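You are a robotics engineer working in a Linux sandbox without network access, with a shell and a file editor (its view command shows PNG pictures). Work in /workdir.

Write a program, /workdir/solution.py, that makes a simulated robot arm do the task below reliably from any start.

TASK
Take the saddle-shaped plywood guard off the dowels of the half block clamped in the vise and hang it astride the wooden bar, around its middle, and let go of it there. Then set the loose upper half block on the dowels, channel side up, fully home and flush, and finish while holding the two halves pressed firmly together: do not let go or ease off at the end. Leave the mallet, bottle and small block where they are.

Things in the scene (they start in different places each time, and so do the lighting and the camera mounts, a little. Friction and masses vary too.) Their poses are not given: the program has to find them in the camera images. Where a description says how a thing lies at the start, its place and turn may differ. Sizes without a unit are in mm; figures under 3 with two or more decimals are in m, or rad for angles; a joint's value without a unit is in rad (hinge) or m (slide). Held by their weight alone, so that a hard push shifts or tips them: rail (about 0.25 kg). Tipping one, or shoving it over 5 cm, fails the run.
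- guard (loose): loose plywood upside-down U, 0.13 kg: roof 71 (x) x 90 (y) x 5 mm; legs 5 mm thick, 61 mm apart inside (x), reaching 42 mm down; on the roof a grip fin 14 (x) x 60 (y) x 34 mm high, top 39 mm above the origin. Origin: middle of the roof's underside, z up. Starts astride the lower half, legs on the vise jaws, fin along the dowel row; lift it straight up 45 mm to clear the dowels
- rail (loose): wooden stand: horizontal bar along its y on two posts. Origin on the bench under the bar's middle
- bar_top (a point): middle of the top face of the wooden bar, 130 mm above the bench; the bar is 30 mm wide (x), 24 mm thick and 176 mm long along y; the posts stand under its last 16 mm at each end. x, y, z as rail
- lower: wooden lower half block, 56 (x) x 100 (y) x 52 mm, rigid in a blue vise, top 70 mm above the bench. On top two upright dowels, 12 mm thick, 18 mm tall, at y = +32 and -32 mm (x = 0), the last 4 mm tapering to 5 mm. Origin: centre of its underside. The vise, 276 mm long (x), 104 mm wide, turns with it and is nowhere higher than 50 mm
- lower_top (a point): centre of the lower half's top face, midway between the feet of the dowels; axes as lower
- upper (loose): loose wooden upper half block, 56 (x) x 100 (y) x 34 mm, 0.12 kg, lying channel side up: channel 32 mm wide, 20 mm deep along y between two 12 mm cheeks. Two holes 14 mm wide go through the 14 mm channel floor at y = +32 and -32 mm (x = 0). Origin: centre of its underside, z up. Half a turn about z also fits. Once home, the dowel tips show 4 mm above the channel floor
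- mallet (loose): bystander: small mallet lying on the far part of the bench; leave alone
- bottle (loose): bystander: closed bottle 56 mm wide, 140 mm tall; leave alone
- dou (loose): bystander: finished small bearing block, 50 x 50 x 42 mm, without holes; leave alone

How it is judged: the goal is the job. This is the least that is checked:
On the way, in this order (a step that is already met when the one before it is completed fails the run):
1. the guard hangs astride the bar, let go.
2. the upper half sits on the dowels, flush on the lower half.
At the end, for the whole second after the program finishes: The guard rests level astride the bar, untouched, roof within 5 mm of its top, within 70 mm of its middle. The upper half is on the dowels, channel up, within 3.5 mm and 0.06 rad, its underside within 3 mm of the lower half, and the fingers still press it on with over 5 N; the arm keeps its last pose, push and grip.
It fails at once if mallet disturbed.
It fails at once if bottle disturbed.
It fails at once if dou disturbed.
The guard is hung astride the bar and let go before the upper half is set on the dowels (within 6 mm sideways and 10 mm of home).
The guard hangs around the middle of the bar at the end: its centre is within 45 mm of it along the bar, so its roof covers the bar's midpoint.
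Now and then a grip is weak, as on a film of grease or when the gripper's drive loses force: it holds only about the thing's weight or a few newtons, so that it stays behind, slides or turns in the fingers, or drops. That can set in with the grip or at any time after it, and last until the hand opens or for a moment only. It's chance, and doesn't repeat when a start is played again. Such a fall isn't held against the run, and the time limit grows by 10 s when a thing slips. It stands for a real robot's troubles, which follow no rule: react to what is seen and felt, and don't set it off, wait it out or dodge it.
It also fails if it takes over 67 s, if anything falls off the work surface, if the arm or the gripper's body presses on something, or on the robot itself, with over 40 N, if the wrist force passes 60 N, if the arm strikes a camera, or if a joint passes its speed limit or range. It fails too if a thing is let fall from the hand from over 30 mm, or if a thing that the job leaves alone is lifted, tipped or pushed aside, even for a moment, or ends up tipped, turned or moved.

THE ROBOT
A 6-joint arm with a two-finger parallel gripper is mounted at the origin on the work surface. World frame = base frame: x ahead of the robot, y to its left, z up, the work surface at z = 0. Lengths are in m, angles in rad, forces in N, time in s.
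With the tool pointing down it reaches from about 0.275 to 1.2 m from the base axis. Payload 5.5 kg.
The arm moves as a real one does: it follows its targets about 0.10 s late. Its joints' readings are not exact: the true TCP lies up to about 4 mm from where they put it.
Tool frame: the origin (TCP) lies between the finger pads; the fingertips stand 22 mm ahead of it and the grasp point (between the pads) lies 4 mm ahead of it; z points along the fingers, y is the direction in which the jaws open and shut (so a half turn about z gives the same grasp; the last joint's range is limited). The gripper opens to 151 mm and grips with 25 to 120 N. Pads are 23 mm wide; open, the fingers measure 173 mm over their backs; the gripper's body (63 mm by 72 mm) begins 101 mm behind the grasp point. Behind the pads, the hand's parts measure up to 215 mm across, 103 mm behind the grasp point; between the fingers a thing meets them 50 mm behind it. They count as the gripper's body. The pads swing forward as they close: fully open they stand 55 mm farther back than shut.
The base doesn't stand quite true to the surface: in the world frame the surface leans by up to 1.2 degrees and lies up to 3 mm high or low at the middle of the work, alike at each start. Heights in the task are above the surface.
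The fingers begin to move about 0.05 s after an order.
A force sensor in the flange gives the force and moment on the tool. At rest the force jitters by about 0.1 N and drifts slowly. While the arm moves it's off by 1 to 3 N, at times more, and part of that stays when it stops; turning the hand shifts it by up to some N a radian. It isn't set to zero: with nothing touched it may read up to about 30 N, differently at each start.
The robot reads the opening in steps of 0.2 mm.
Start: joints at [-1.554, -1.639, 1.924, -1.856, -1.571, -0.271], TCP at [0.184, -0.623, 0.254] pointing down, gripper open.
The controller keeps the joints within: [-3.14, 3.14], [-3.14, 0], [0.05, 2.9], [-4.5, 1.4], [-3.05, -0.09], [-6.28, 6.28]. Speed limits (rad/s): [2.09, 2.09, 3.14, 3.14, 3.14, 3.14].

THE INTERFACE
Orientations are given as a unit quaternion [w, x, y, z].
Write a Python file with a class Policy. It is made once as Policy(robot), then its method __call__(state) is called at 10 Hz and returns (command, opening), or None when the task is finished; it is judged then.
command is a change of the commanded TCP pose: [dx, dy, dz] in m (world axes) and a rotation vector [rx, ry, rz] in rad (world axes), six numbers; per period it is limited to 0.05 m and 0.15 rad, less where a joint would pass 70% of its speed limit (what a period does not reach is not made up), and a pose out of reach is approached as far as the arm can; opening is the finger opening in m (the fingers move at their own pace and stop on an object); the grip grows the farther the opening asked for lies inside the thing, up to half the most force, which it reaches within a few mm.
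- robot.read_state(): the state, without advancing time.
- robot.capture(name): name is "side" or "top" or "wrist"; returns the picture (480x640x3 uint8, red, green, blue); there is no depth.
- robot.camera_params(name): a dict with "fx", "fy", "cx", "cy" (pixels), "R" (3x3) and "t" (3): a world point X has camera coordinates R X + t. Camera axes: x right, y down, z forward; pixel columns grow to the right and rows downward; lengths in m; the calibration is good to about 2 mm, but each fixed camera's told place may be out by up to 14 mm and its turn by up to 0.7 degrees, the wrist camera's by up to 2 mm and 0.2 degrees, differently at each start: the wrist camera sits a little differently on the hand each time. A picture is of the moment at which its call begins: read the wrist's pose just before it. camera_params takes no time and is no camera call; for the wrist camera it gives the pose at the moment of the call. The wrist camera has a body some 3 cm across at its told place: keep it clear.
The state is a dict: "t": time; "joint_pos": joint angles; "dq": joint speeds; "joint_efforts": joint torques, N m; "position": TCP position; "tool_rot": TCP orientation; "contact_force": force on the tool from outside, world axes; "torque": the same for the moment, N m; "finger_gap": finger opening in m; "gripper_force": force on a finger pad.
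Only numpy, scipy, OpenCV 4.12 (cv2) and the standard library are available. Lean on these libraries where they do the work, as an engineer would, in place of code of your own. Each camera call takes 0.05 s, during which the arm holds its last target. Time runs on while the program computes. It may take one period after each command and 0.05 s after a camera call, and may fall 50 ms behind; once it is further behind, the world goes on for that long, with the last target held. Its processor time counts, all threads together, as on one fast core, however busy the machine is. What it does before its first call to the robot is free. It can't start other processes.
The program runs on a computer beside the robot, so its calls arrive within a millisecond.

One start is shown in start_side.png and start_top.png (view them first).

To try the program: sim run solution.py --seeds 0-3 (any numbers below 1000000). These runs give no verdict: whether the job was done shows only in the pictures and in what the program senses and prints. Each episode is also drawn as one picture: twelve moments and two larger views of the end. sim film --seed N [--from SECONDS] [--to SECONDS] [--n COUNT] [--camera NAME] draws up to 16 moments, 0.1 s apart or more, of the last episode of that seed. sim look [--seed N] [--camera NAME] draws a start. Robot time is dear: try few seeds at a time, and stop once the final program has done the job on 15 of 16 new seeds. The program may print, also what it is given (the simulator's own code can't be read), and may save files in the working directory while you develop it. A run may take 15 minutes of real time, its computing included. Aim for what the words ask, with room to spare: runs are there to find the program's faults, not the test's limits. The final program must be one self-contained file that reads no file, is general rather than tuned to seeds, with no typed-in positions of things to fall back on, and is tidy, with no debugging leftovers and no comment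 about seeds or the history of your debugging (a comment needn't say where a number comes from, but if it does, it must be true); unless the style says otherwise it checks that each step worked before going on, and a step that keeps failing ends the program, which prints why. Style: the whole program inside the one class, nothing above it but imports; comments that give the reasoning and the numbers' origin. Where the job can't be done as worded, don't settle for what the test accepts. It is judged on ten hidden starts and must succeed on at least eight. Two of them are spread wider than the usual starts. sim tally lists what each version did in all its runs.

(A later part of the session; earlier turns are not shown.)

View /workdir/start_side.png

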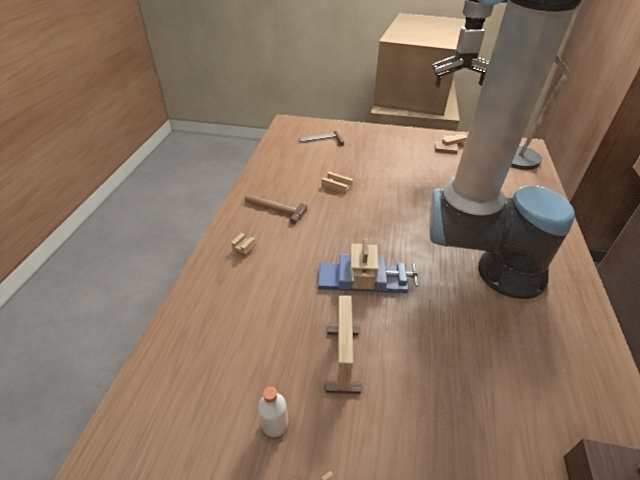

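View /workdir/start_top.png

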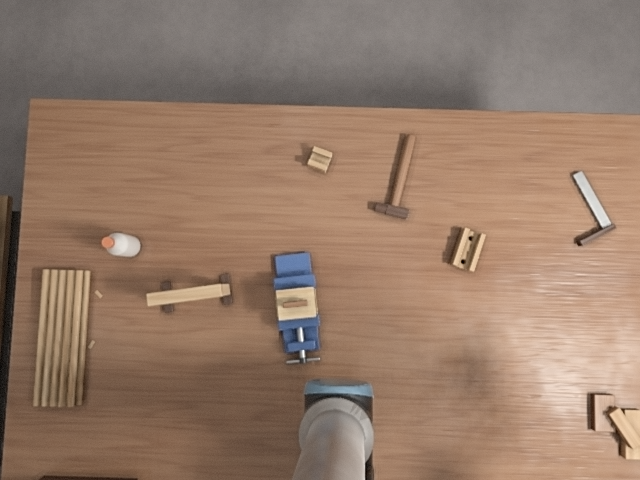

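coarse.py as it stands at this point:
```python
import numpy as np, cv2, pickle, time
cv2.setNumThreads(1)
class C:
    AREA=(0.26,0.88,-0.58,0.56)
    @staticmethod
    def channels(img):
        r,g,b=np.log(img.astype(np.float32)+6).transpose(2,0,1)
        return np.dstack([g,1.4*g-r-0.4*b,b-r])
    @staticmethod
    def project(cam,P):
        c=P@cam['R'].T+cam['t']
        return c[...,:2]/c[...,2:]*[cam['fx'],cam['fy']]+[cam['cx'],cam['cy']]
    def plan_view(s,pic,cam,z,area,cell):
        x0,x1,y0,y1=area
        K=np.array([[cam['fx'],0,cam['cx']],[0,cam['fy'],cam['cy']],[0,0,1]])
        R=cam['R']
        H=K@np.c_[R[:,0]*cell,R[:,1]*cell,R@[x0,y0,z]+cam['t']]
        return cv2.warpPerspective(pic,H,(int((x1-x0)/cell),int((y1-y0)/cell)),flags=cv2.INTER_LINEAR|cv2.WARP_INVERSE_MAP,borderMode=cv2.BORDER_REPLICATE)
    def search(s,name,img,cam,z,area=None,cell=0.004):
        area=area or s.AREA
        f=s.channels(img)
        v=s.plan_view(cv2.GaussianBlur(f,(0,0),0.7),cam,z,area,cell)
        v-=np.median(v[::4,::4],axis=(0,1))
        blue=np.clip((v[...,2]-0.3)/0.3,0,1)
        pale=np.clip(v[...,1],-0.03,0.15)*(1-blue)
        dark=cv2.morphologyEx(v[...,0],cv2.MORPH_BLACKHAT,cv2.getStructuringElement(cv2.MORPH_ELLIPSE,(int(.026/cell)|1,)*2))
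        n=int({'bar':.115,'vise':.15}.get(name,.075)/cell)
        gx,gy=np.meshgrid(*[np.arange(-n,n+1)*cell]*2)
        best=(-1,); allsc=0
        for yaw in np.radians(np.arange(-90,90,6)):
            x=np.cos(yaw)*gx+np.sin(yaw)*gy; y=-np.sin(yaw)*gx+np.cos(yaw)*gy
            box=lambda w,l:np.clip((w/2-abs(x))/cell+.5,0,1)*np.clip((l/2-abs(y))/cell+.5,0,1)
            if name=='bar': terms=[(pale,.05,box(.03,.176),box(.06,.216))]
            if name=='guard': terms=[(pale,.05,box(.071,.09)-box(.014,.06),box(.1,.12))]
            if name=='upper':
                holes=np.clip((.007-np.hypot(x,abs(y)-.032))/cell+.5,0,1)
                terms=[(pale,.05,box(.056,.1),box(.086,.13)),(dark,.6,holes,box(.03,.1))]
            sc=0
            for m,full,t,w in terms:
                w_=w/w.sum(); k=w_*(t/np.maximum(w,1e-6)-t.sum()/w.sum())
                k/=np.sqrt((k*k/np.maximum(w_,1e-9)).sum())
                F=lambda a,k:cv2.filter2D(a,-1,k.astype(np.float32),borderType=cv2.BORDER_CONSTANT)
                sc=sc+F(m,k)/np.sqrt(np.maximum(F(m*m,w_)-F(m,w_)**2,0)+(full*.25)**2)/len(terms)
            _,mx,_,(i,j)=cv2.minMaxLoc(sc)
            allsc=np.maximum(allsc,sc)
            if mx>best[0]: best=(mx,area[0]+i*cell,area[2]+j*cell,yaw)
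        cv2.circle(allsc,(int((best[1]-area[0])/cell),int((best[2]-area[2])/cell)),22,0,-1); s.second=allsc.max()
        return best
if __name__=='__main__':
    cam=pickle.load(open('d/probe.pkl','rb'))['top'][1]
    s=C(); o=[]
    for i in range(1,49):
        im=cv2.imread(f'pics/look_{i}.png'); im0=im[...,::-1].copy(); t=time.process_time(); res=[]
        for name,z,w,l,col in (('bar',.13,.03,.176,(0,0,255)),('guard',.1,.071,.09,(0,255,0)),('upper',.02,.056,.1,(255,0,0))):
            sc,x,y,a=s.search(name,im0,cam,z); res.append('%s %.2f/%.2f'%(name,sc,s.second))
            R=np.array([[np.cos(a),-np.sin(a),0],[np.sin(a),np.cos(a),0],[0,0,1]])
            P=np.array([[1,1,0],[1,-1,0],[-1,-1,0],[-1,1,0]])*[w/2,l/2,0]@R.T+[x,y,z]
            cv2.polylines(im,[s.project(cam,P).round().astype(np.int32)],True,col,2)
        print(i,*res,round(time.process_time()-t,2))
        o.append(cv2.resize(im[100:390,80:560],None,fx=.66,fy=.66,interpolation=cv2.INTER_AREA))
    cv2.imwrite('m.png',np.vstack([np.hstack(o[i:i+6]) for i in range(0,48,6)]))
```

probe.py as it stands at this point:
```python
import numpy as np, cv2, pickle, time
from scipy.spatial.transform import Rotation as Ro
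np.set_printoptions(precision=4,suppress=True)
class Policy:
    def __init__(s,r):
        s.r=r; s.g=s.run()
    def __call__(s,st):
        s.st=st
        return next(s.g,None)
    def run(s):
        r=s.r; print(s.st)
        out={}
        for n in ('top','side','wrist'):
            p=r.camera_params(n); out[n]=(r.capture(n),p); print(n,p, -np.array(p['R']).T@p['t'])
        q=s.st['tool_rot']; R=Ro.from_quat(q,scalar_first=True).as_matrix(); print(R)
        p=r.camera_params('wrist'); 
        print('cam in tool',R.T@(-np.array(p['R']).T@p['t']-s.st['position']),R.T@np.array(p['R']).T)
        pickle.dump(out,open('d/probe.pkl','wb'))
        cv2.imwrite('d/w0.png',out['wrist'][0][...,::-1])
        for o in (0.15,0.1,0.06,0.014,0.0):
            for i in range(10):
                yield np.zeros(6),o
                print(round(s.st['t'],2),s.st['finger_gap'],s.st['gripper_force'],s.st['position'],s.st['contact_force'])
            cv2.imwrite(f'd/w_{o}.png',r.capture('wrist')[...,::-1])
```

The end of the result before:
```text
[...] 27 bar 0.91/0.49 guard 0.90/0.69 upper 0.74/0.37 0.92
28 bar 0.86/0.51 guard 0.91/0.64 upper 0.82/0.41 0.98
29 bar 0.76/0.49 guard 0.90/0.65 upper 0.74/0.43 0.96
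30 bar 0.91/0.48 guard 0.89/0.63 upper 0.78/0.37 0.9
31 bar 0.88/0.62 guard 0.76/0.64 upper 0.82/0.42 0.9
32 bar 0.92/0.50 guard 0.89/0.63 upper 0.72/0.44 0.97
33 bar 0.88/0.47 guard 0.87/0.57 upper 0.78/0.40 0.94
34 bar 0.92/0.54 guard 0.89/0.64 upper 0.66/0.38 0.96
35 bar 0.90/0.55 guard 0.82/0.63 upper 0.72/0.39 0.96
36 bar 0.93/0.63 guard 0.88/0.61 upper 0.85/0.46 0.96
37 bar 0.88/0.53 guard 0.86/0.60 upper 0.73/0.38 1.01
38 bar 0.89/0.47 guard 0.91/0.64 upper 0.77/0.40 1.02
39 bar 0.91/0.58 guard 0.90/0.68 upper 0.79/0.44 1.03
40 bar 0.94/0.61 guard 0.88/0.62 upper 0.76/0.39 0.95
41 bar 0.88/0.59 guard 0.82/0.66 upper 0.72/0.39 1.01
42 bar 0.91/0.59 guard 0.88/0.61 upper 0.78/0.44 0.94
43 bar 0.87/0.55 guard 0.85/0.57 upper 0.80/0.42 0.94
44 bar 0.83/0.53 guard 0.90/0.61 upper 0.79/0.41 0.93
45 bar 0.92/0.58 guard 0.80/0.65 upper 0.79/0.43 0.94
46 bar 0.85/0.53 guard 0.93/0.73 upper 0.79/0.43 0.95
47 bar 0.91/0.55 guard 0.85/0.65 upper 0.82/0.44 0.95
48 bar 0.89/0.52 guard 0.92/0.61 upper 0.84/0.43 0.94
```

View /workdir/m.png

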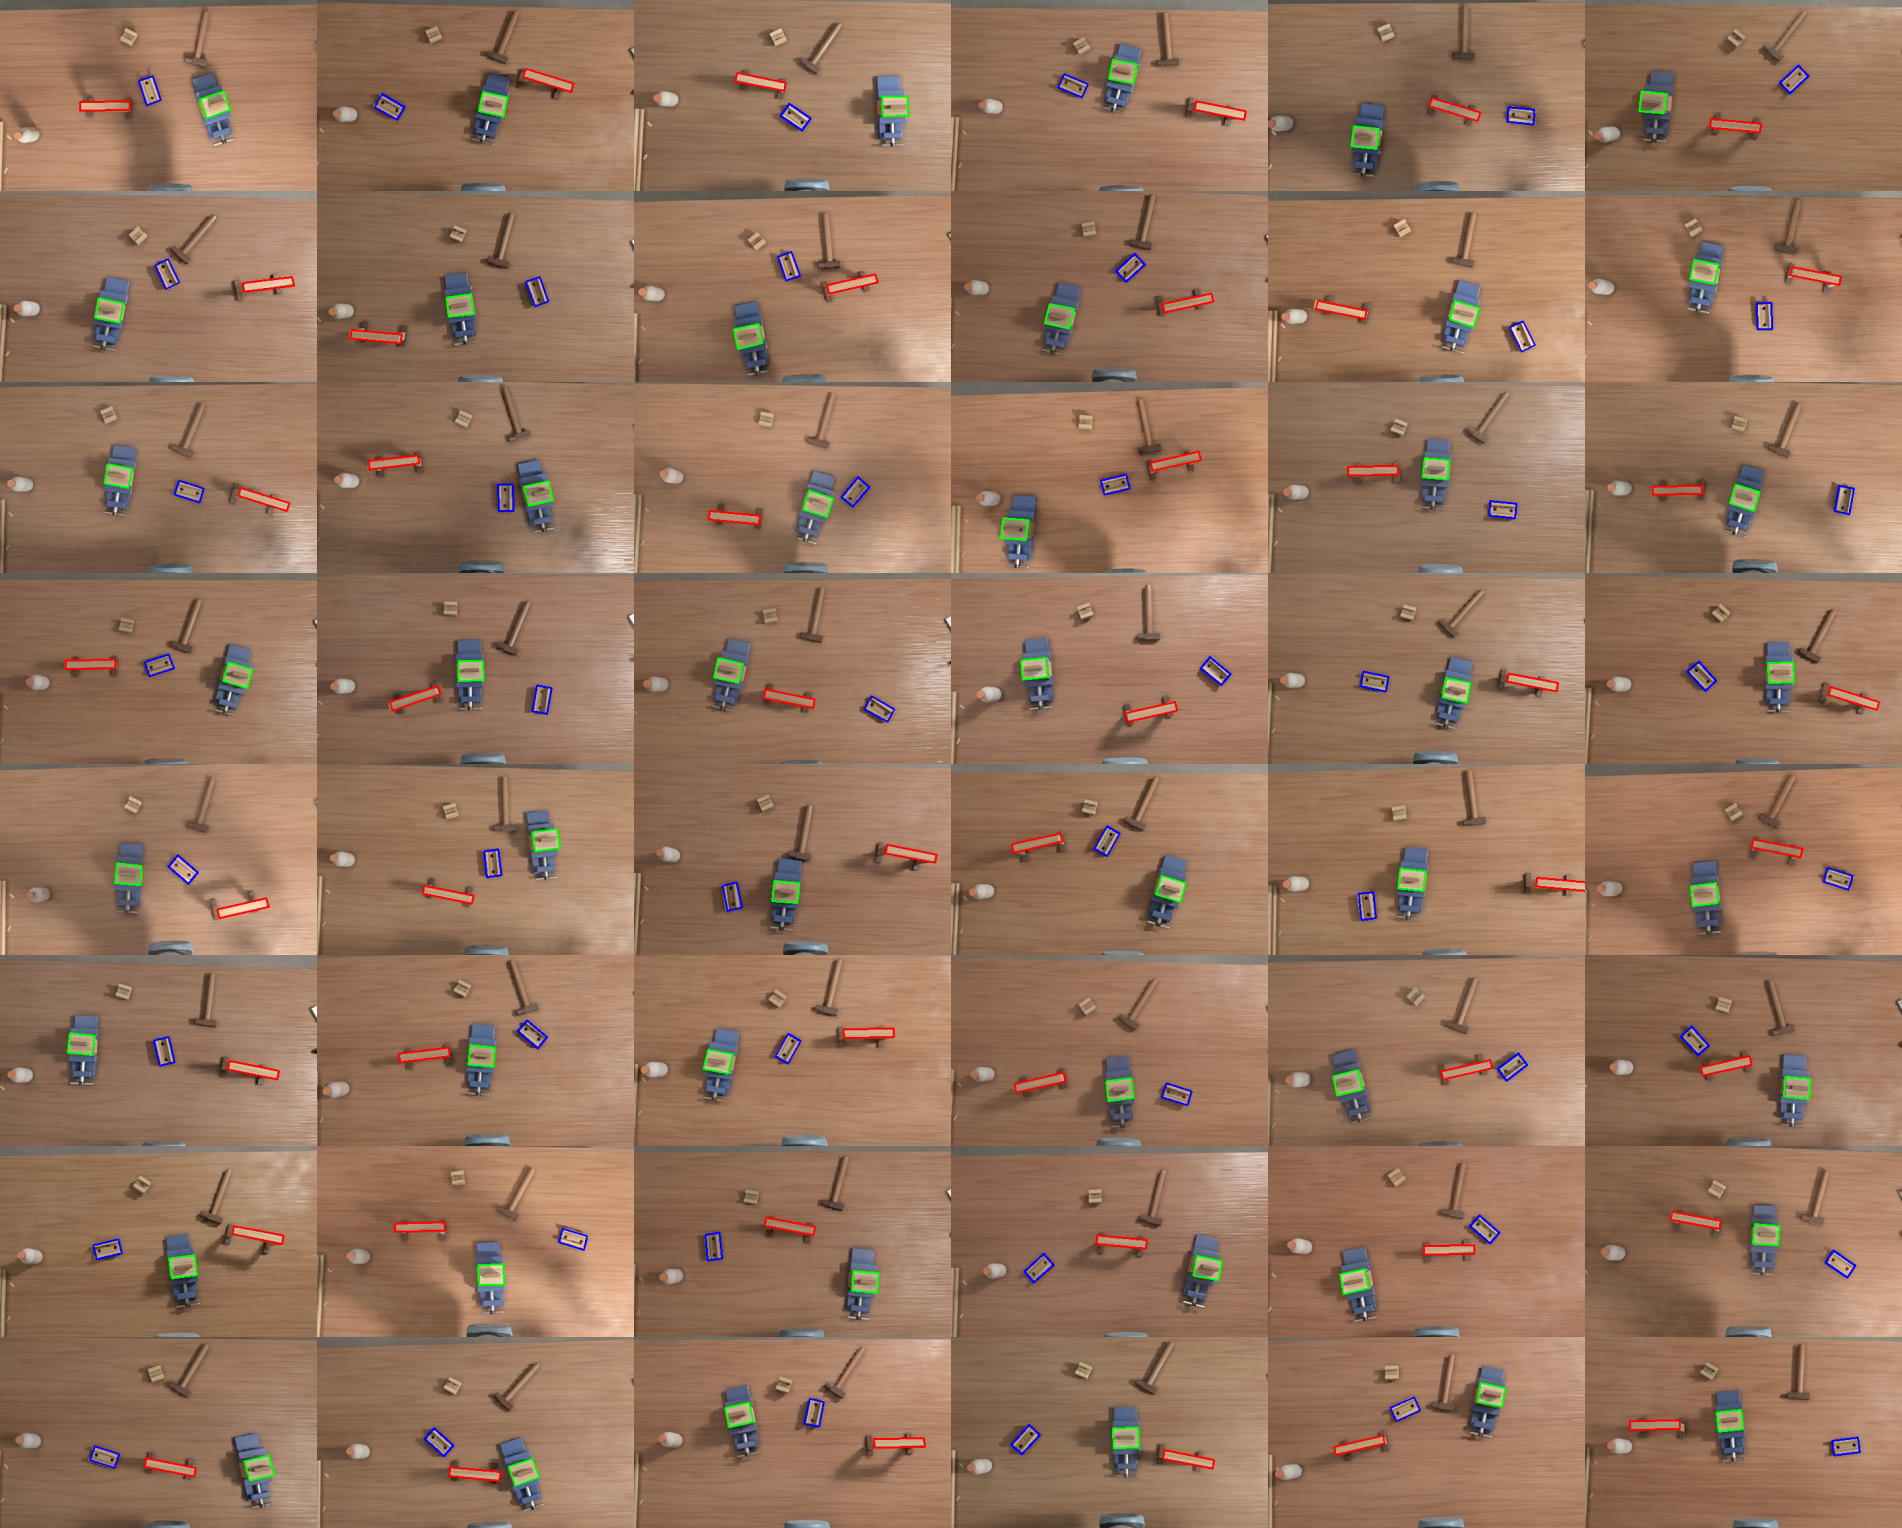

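```bash
cd /workdir; python3 - <<'E'
s=open('coarse.py').read().split("if __name__")[0]
s=s.replace("def search(s,name,img,cam,z,area=None,cell=0.004):","def search(s,name,img,cam,z,area=None,cell=0.004,yaws=None):").replace("for yaw in np.radians(np.arange(-90,90,6)):","for yaw in (np.radians(np.arange(-90,90,6)) if yaws is None else yaws):")
s+='''
from scipy.spatial.transform import Rotation as Ro
np.set_printoptions(precision=4,suppress=True,linewidth=150)
class Policy(C):
    def __init__(s,r):
        s.r=r; s.g=s.run(); s.open=0.15; s.log=[]
    def __call__(s,st):
        s.st=st
        c=next(s.g,None)
        if c is None:
            pickle.dump(s.log,open(f'd/c_{int(s.log[0][2]["t"][0]*1e6)}.pkl','wb')); return None
        return c,s.open
    def snap(s,tag,name='wrist'):
        st=s.r.read_state(); cam=s.r.camera_params(name); img=s.r.capture(name)
        s.log.append((tag,img,cam,st)); return img,cam
    def move(s,p,yaw,v=0.35,settle=3):
        p=np.array(p); d=np.r_[p-s.p,0,0,yaw-s.yaw]
        n=int(np.ceil(max(np.linalg.norm(d[:3])/v*1.57,abs(d[5])/1.2*1.57,np.sqrt(np.linalg.norm(d[:3])*4))*10))+1
        for k in np.diff((1-np.cos(np.linspace(0,np.pi,n+1)))/2): yield d*k
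        s.p=p; s.yaw=yaw
        for i in range(settle):
            yield np.zeros(6)
        print(round(s.st['t'],1),'err',(s.st['position']-p)*1000,s.st['contact_force'],s.st['torque'],s.st['finger_gap'],s.st['gripper_force'])
    def wait(s,n):
        for i in range(n): yield np.zeros(6)
    def look(s,name,g,z,h):
        _,x,y,a=g; yaw=a-np.pi/2; ex=np.array([np.cos(yaw),np.sin(yaw),0])
        yield from s.move(np.r_[x,y,h]-0.04*ex,yaw)
        img,cam=s.snap(name)
        if name=='lower': r=g
        else: r=s.search(name,img,cam,z,(x-.13,x+.13,y-.13,y+.13),0.002,a+np.radians(np.arange(-8,9,1.)))
        print(name,np.array(g),np.array(r))
        yield from s.move(np.r_[x,y,h]-0.0*ex,yaw)
        s.snap(name+'2')
        return r
    def run(s):
        s.p=s.st['position'].copy(); R=Ro.from_quat(s.st['tool_rot'],scalar_first=True).as_matrix(); s.yaw=np.arctan2(R[1,0],R[0,0])
        img,cam=s.snap('top','top'); s.snap('side','side')
        bar,guard,upper=[s.search(n,img,cam,z) for n,z in (('bar',.13),('guard',.1),('upper',.02))]
        s.open=.11
        bar=yield from s.look('bar',bar,.13,.25)
        guard=yield from s.look('guard',guard,.1,.22)
        s.open=.04
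        yield from s.wait(3)
        yield from s.move([guard[1],guard[2],.128],guard[3]-np.pi/2,.15); s.snap('pre')
        s.open=0.0
        yield from s.wait(5); s.snap('grip')
        yield from s.move([guard[1],guard[2],.235],guard[3]-np.pi/2,.15); s.snap('lift')
        yield from s.move([bar[1],bar[2],.235],bar[3]-np.pi/2); s.snap('over')
        yield from s.move([bar[1],bar[2],.18],bar[3]-np.pi/2)
        f0=s.st['contact_force'][2]
        for i in range(35):
            yield np.array([0,0,-.001,0,0,0]); s.p[2]-=.001
            print(s.p[2].round(4),s.st['position'][2].round(4),(s.st['contact_force'][2]-f0).round(1),end=' | ')
            if s.st['contact_force'][2]-f0>3: break
        yield from s.move(s.p,s.yaw); s.snap('down')
        s.open=.05; yield from s.wait(4)
        yield from s.move(s.p+[0,0,.09],s.yaw); s.open=.11; yield from s.wait(4); s.snap('hung')
        yield from s.move([guard[1],guard[2],s.p[2]],s.yaw)
        yield from s.look('lower',guard,.07,.16)
        yield from s.move(np.r_[s.p[:2],.22],s.yaw)
        yield from s.move([upper[1],upper[2],.22],s.yaw)
        upper=yield from s.look('upper',upper,.02,.16)
        s.open=.08
        yield from s.move([upper[1],upper[2],.12],upper[3]-np.pi/2); s.snap('upper3')
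        yield from s.move([upper[1],upper[2],.026],upper[3]-np.pi/2,.1); s.snap('pre')
        s.open=0.03
        yield from s.wait(5); s.snap('grip')
        yield from s.move([upper[1],upper[2],.22],upper[3]-np.pi/2); s.snap('lift')
        yield from s.move([guard[1],guard[2],.22],guard[3]-np.pi/2); s.snap('over')
        yield from s.move([guard[1],guard[2],.13],guard[3]-np.pi/2); s.snap('over2')
'''
open('collect.py','w').write(s)
E
sim run collect.py --seeds 1-2; ls d; cat > sheet.py <<'E'
import pickle,sys,cv2,numpy as np
L=pickle.load(open(sys.argv[1],'rb'))[2:]
o=[cv2.putText(x[1][...,::-1].copy(),x[0],(5,25),0,.8,(255,255,255),2) for x in L]
while len(o)%4:o.append(o[0]*0)
cv2.imwrite('m.png',np.vstack([np.hstack(o[i:i+4]) for i in range(0,len(o),4)]))
E
python3 sheet.py $(ls -t d/c_* | head -1)
```

View /workdir/m.png

```text
seed 1: ran (39.78 s, 0.68 s of it while the program computed)
  peaks (forces smoothed over 0.04 s; joint_speed as a share of its limit): {'wrist_N': 18.52, 'joint_speed': 0.46}
  printed:
    5.5 err [-0.0035 -0.0023 -0.0053] [ 0.2504 -7.0565 -2.8294] [ 0.0105 -0.0292  0.0245] 0.11001899999999999 0.0
    bar [0.8864 0.524  0.248  0.    ] [ 0.876   0.538   0.232  -0.0524]
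    6.3 err [0.0052 0.0049 0.007 ] [-0.5329 -6.2808 -3.0842] [ 0.0209 -0.0207  0.0222] 0.11001899999999999 0.0
    8.5 err [-0.0039  0.0015 -0.0063] [ 0.8418 -6.3127 -2.9494] [ 0.018  -0.0126  0.0214] 0.11001899999999999 0.0
    guard [ 0.8492  0.524  -0.152   0.2094] [ 0.9288  0.538  -0.178   0.2443]
    9.3 err [-0.0086  0.004  -0.0133] [ 0.6221 -6.538  -2.749 ] [ 0.0014 -0.0075  0.0237] 0.11001899999999999 0.0
    11.2 err [-0.011   0.0059 -0.0051] [ 1.102  -6.162  -2.8023] [ 0.0072 -0.0228  0.033 ] 0.039928 0.0
    13.4 err [-0.1007  0.0776 -0.1734] [ 0.902  -6.5137 -4.9777] [ 0.0208 -0.0231  0.0168] 0.009765 65.06400151178241
    15.7 err [-0.1403 -0.0149 -0.1813] [-0.2626 -7.489  -4.9919] [ 0.0285 -0.0335  0.0329] 0.009765 65.0733152590692
    16.7 err [-0.1698 -0.0177 -0.1787] [-0.1526 -7.0662 -4.0255] [ 0.0124 -0.0387  0.0424] 0.009765 65.08411514572799
    0.179 0.1796 -0.1 | 0.178 0.1788 -0.2 | 0.177 0.1778 -0.2 | 0.176 0.1768 -0.4 | 0.175 0.1758 -0.6 | 0.174 0.1748 -0.3 | 0.173 0.1742 11.8 | 17.8 err [ 0.7923 -0.0133  1.2086] [-5.4442 -9.1598 14.8094] [-0.8564  2.0769  0.0215] 0.009765 68.14016962583992
    19.3 err [0.0196 0.0027 0.0102] [-0.0118 -7.1422 -3.3816] [ 0.0158 -0.0319  0.0434] 0.049909999999999996 0.0
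    22.1 err [-0.0034  0.0005 -0.0077] [-0.4076 -6.6628 -2.97  ] [ 0.0051 -0.0249  0.0317] 0.11001899999999999 0.0
    23.2 err [-0.0211  0.0135 -0.0051] [ 0.6553 -6.3052 -2.3423] [ 0.0055 -0.0217  0.0074] 0.11001899999999999 0.0
    lower [ 0.9288  0.538  -0.178   0.2443] [ 0.9288  0.538  -0.178   0.2443]
    24.0 err [-0.0082  0.0058 -0.0126] [ 1.0881 -6.2156 -3.0523] [ 0.0103 -0.0092  0.0119] 0.11001899999999999 0.0
    25.0 err [ 0.0203 -0.0147  0.0094] [ 1.0629 -6.5347 -3.4876] [ 0.0129 -0.0165  0.0201] 0.11001899999999999 0.0
    26.7 err [-0.009   0.0006 -0.0066] [ 0.6547 -7.1314 -2.7312] [ 0.0191 -0.0195  0.0272] 0.11001899999999999 0.0
    29.1 err [-0.0068  0.0005 -0.0049] [-4.0946 -5.6268 -2.8617] [-0.0331 -0.0402  0.0909] 0.11001899999999999 0.0
    upper [ 0.8428  0.592   0.088  -1.2566] [ 0.7709  0.606   0.068  -1.2566]
    30.1 err [0.0128 0.0046 0.0156] [-3.8786 -5.6837 -2.7205] [-0.0387 -0.0318  0.0919] 0.11001899999999999 0.0
    31.1 err [-0.0229 -0.0002 -0.0153] [-4.0564 -5.7328 -2.6849] [-0.0272 -0.042   0.0878] 0.08007299999999999 0.0
    33.0 err [-0.0107  0.0015 -0.0061] [-4.2908 -5.7389 -2.508 ] [-0.03   -0.0324  0.0987] 0.08007299999999999 0.0
    34.9 err [-0.0434  0.0126 -0.0841] [-4.0092 -5.9554 -4.649 ] [-0.027  -0.0542  0.1002] 0.05425 63.21021795272827
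    37.4 err [-0.0594  0.0422 -0.0987] [ 1.255  -6.1268 -4.2161] [ 0.0138 -0.0194  0.0247] 0.054033 68.31552028656006
    38.4 err [-0.0967  0.0711 -0.1026] [ 1.7264 -6.9811 -3.6789] [-0.0034 -0.0294  0.0332] 0.054033 68.32724332809448
seed 2: ran (35.65 s, 0.55 s of it while the program computed)
  peaks (forces smoothed over 0.04 s; joint_speed as a share of its limit): {'wrist_N': 13.3, 'joint_speed': 0.28}
  printed:
    3.9 err [-0.0066  0.0017 -0.0058] [-1.2315 -3.5129 -9.4252] [-0.0289 -0.1405  0.0525] 0.11001899999999999 0.0
    bar [ 0.8715  0.64   -0.228  -0.3142] [ 0.8854  0.628  -0.232  -0.2793]
    4.8 err [-0.0007 -0.0038 -0.0011] [-0.2087 -2.7911 -9.5647] [-0.0386 -0.1516  0.0523] 0.11001899999999999 0.0
    6.5 err [0.0016 0.0001 0.0124] [ -0.2319  -3.9489 -10.0123] [-0.0117 -0.1577  0.0555] 0.11001899999999999 0.0
    guard [ 0.8991  0.548  -0.032  -0.2094] [ 0.9027  0.538  -0.036  -0.2443]
    7.3 err [0.0062 0.0001 0.0045] [-1.0317 -2.5164 -9.9076] [-0.0229 -0.1522  0.0416] 0.11001899999999999 0.0
    9.1 err [-0.014   0.0035 -0.0016] [-0.1922 -2.9567 -9.6525] [-0.0273 -0.1473  0.0346] 0.039928 0.0
    11.3 err [-0.059   0.0256 -0.0922] [ -0.6339  -3.0562 -10.8908] [-0.0164 -0.1734  0.0481] 0.01085 60.19188813719211
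    12.7 err [-0.075   0.0421 -0.1304] [ -1.0877  -3.1536 -11.0828] [-0.0428 -0.1764  0.0564] 0.01085 60.19654857461774
    13.7 err [-0.0882  0.059  -0.115 ] [ -1.0841  -3.0282 -10.4643] [-0.0343 -0.158   0.0488] 0.01085 60.192807914722835
    0.179 0.1797 -0.1 | 0.178 0.1788 -0.2 | 0.177 0.1778 -0.4 | 0.176 0.1768 -0.4 | 0.175 0.1758 -0.1 | 0.174 0.1748 -0.4 | 0.173 0.1738 -0.2 | 0.172 0.1728 0.0 | 0.171 0.1718 -0.1 | 0.17 0.1708 -0.1 | 0.169 0.1698 -0.3 | 0.168 0.1688 -0.4 | 0.167 0.1678 0.0 | 0.166 0.1668 0.0 | 0.165 0.1659 7.9 | 15.6 err [ 0.434  -0.2405  0.864 ] [-3.9681 -0.3175  2.3678] [0.9494 1.0636 0.0464] 0.01085 62.22211185644028
    17.1 err [ 0.0142 -0.0116  0.0119] [ -0.6764  -3.3906 -10.4715] [-0.0241 -0.1682  0.0545] 0.049909999999999996 0.0
    19.0 err [ 0.0072 -0.0013  0.0204] [-0.8961 -2.808  -9.9561] [-0.0198 -0.1493  0.0455] 0.11001899999999999 0.0
    20.1 err [-0.029   0.0028 -0.009 ] [-0.6389 -2.9498 -9.9824] [-0.029  -0.1566  0.0571] 0.11001899999999999 0.0
    lower [ 0.9027  0.538  -0.036  -0.2443] [ 0.9027  0.538  -0.036  -0.2443]
    20.9 err [ 0.004  -0.0005  0.0015] [-0.5277 -2.6952 -9.9592] [-0.0267 -0.1528  0.0316] 0.11001899999999999 0.0
    21.9 err [ 0.023  -0.0089  0.0095] [-0.6865 -3.6006 -9.7922] [-0.0228 -0.1479  0.0471] 0.11001899999999999 0.0
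    24.2 err [-0.0097 -0.0053 -0.0095] [-0.3649 -2.9452 -9.5562] [-0.0168 -0.1501  0.0443] 0.11001899999999999 0.0
    25.2 err [-0.0276 -0.0149 -0.0253] [-0.9388 -3.3108 -9.8832] [-0.0648 -0.1434  0.0593] 0.11001899999999999 0.0
    upper [ 0.7894  0.54    0.368  -0.5236] [ 0.7615  0.53    0.368  -0.5061]
    26.1 err [0.012  0.0083 0.0174] [-0.5955 -3.1419 -9.6193] [-0.063  -0.1365  0.0378] 0.11001899999999999 0.0
    27.1 err [-0.02   -0.0061 -0.0085] [-1.2149 -3.4618 -9.1393] [-0.0459 -0.1489  0.0609] 0.08007299999999999 0.0
    29.0 err [-0.01   -0.0042 -0.0066] [-0.7435 -3.6268 -9.2423] [-0.0466 -0.1337  0.0474] 0.08007299999999999 0.0
    30.9 err [0.0287 0.0117 0.0165] [ -0.9352  -3.5934 -10.1825] [-0.0549 -0.1392  0.0583] 0.029945999999999997 0.0
    33.2 err [-0.0013 -0.0008 -0.0029] [-0.9902 -3.1456 -9.8662] [-0.0289 -0.1637  0.0471] 0.029945999999999997 0.0
    34.3 err [-0.0342  0.0108 -0.0131] [-0.5986 -3.1401 -9.8274] [-0.023  -0.1532  0.045 ] 0.029945999999999997 0.0
seed 1 drawn, picture: /workdir/pics/film_3_1.png
seed 2 drawn, picture: /workdir/pics/film_3_2.png
2 run
c_34726.pkl
c_77315.pkl
probe.pkl
w0.png
w_0.0.png
w_0.014.png
w_0.06.png
w_0.1.png
w_0.15.png
```

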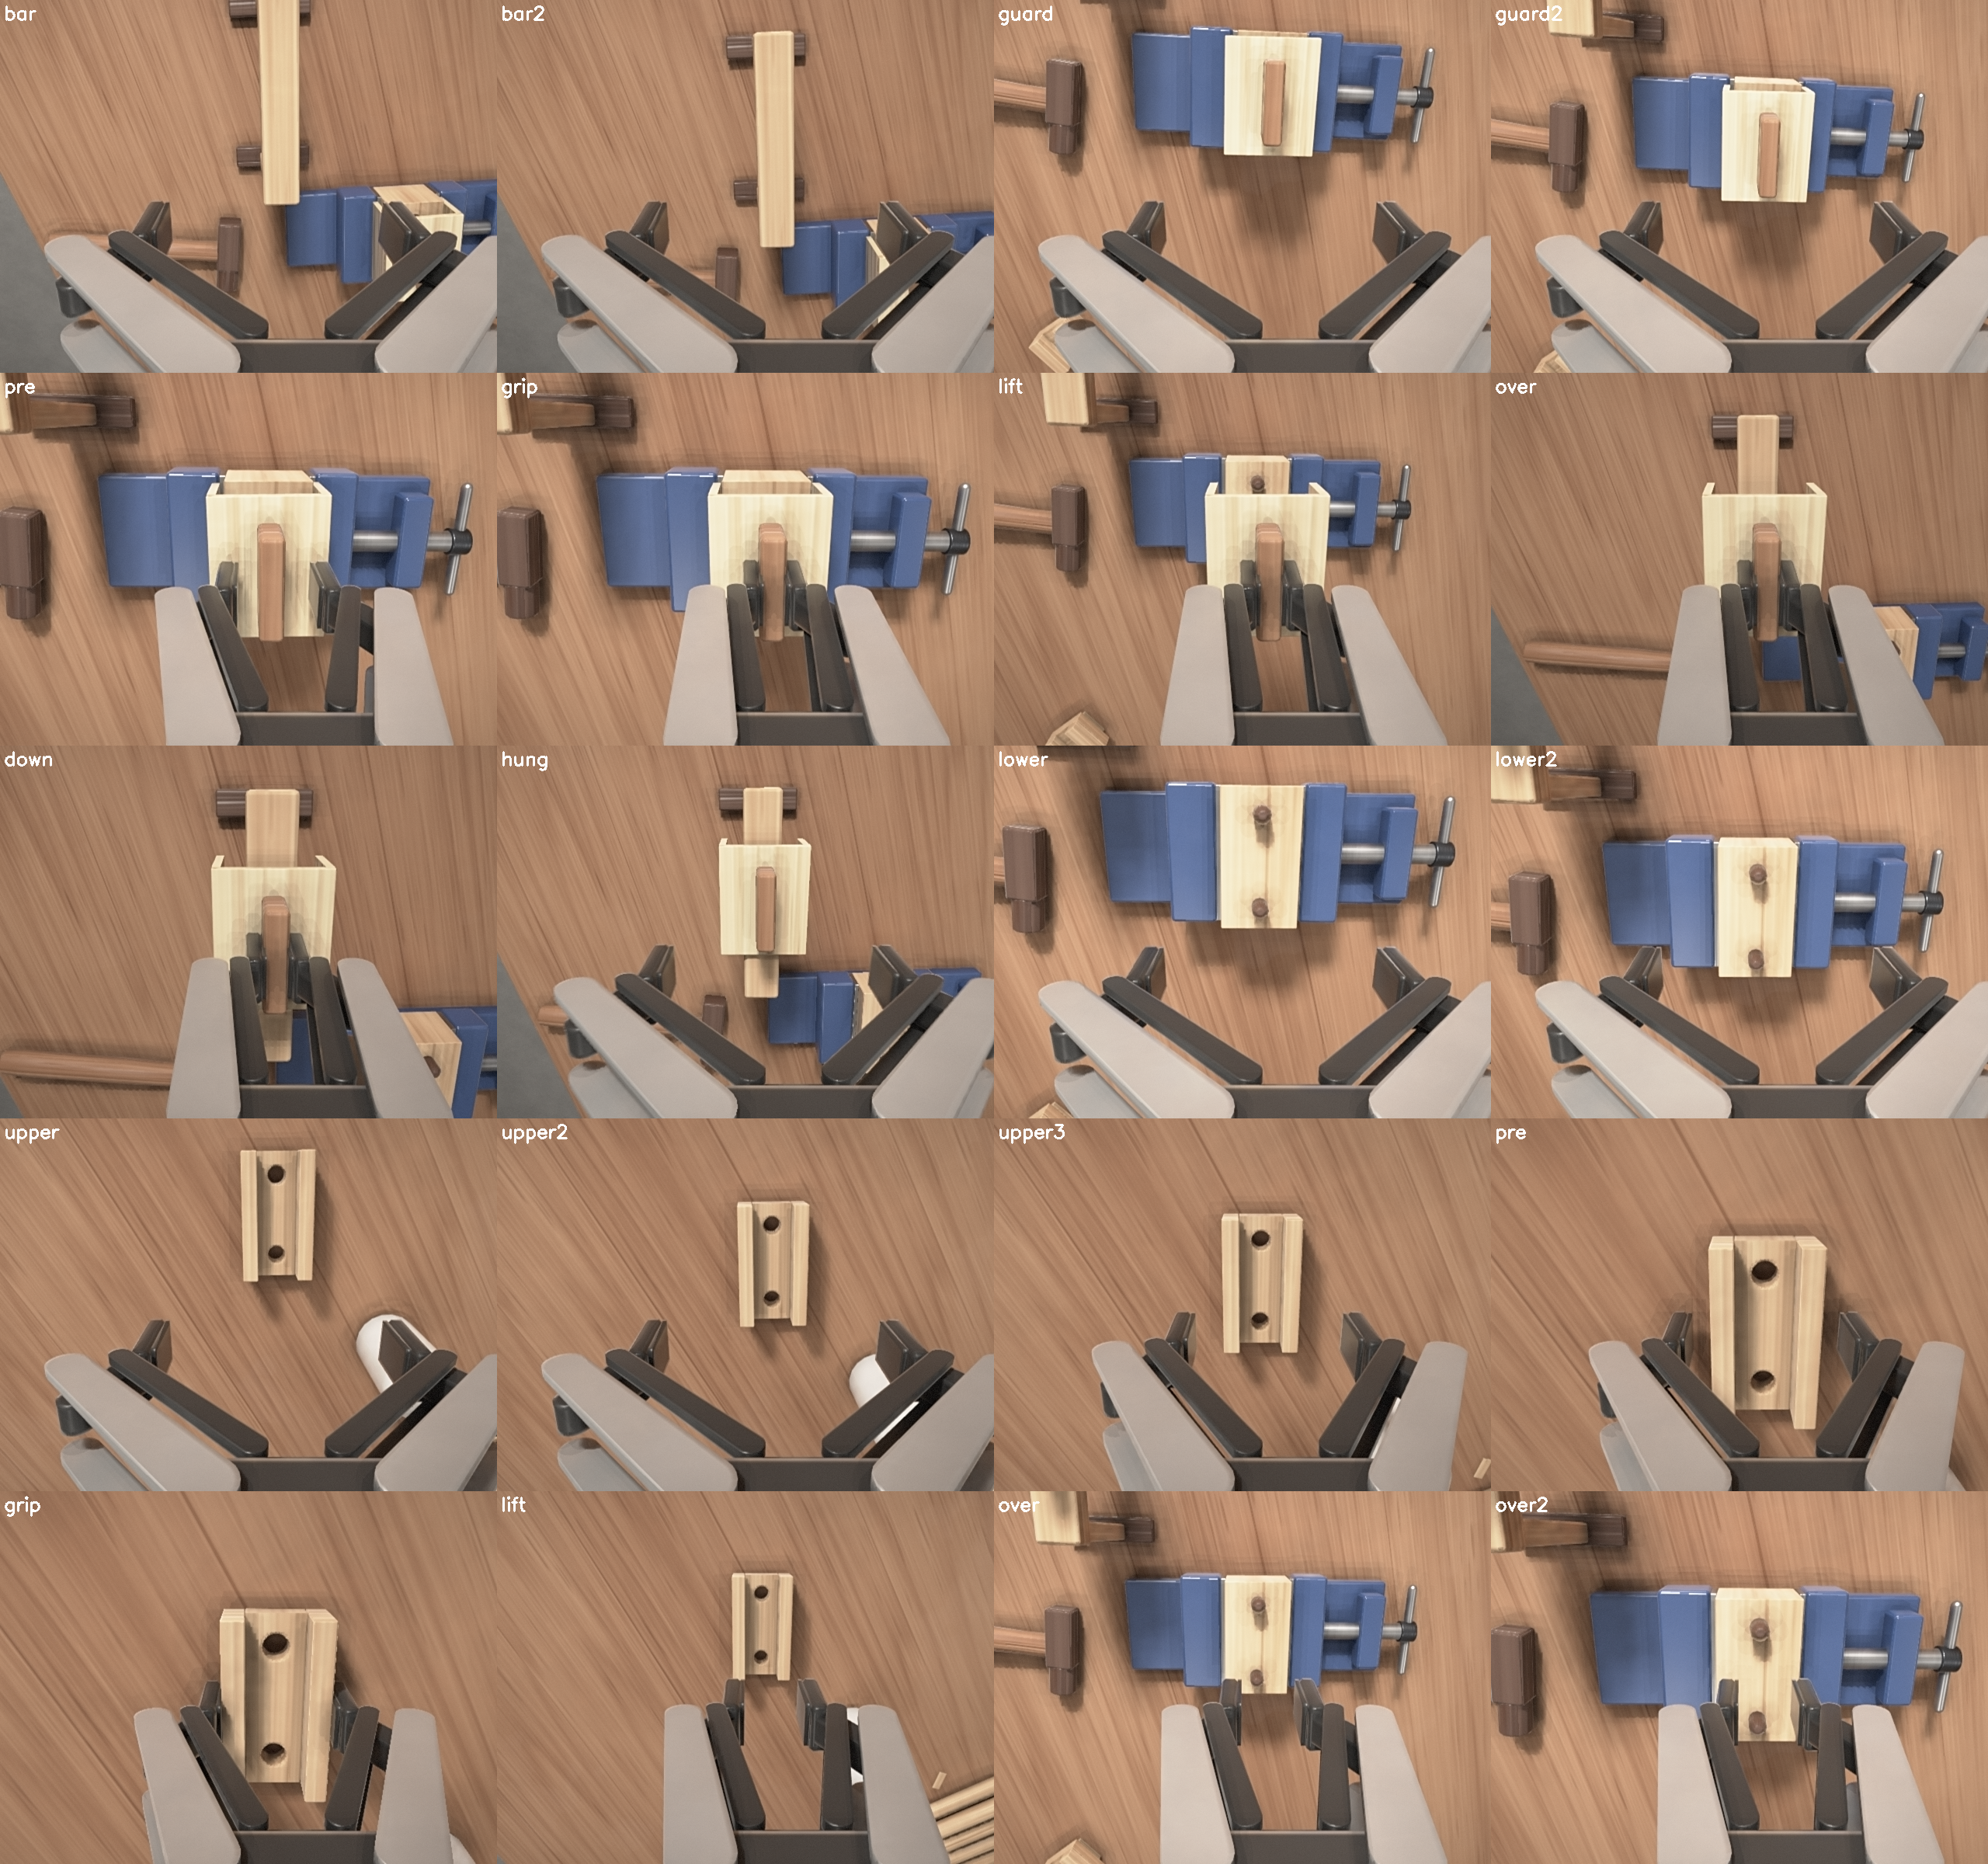

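```bash
cd /workdir; python3 - <<'E'
import pickle,cv2,numpy as np
from scipy.spatial.transform import Rotation as Ro
o=[]
for f in ('c_34726','c_77315'):
    L=pickle.load(open(f'd/{f}.pkl','rb'))
    print([(i,x[0]) for i,x in enumerate(L)]); print(L[18][3]['finger_gap'],L[18][3]['gripper_force'],L[18][3]['position'])
    o.append(np.hstack([cv2.resize(L[i][1][a:a+290,240:460,::-1],None,fx=2.2,fy=2.2,interpolation=cv2.INTER_CUBIC) for i,a in ((12,30),(13,50),(16,60),(18,130))]))
r=[]
for i in (2,7,16,18):
    _,img,cam,st=L[i]; R=Ro.from_quat(st['tool_rot'],scalar_first=True).as_matrix()
    y,z=np.meshgrid(np.arange(484)*.0005-.121,.04-np.arange(320)*.0005)
    P=np.dstack([y*0+.012,y,z])@R.T+st['position']; c=P@cam['R'].T+cam['t']
    im=cv2.remap(img[...,::-1],(c[...,0]/c[...,2]*cam['fx']+cam['cx']).astype('f'),(c[...,1]/c[...,2]*cam['fy']+cam['cy']).astype('f'),1)
    im[::40]=255; im[:,2::40]=255; r.append(im); print(st['finger_gap'])
o.append(np.hstack(r))
cv2.imwrite('m.png',np.vstack(o))
E
```

View /workdir/m.png

```text
[(0, 'top'), (1, 'side'), (2, 'bar'), (3, 'bar2'), (4, 'guard'), (5, 'guard2'), (6, 'pre'), (7, 'grip'), (8, 'lift'), (9, 'over'), (10, 'down'), (11, 'hung'), (12, 'lower'), (13, 'lower2'), (14, 'upper'), (15, 'upper2'), (16, 'upper3'), (17, 'pre'), (18, 'grip'), (19, 'lift'), (20, 'over'), (21, 'over2')]
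0.055552 19.133102595806122 [0.53038123 0.36811679 0.02634764]
[(0, 'top'), (1, 'side'), (2, 'bar'), (3, 'bar2'), (4, 'guard'), (5, 'guard2'), (6, 'pre'), (7, 'grip'), (8, 'lift'), (9, 'over'), (10, 'down'), (11, 'hung'), (12, 'lower'), (13, 'lower2'), (14, 'upper'), (15, 'upper2'), (16, 'upper3'), (17, 'pre'), (18, 'grip'), (19, 'lift'), (20, 'over'), (21, 'over2')]
0.054466999999999995 63.9825975894928 [0.60649116 0.06789935 0.02643148]
0.11001899999999999
0.01085
0.08007299999999999
0.054466999999999995
```

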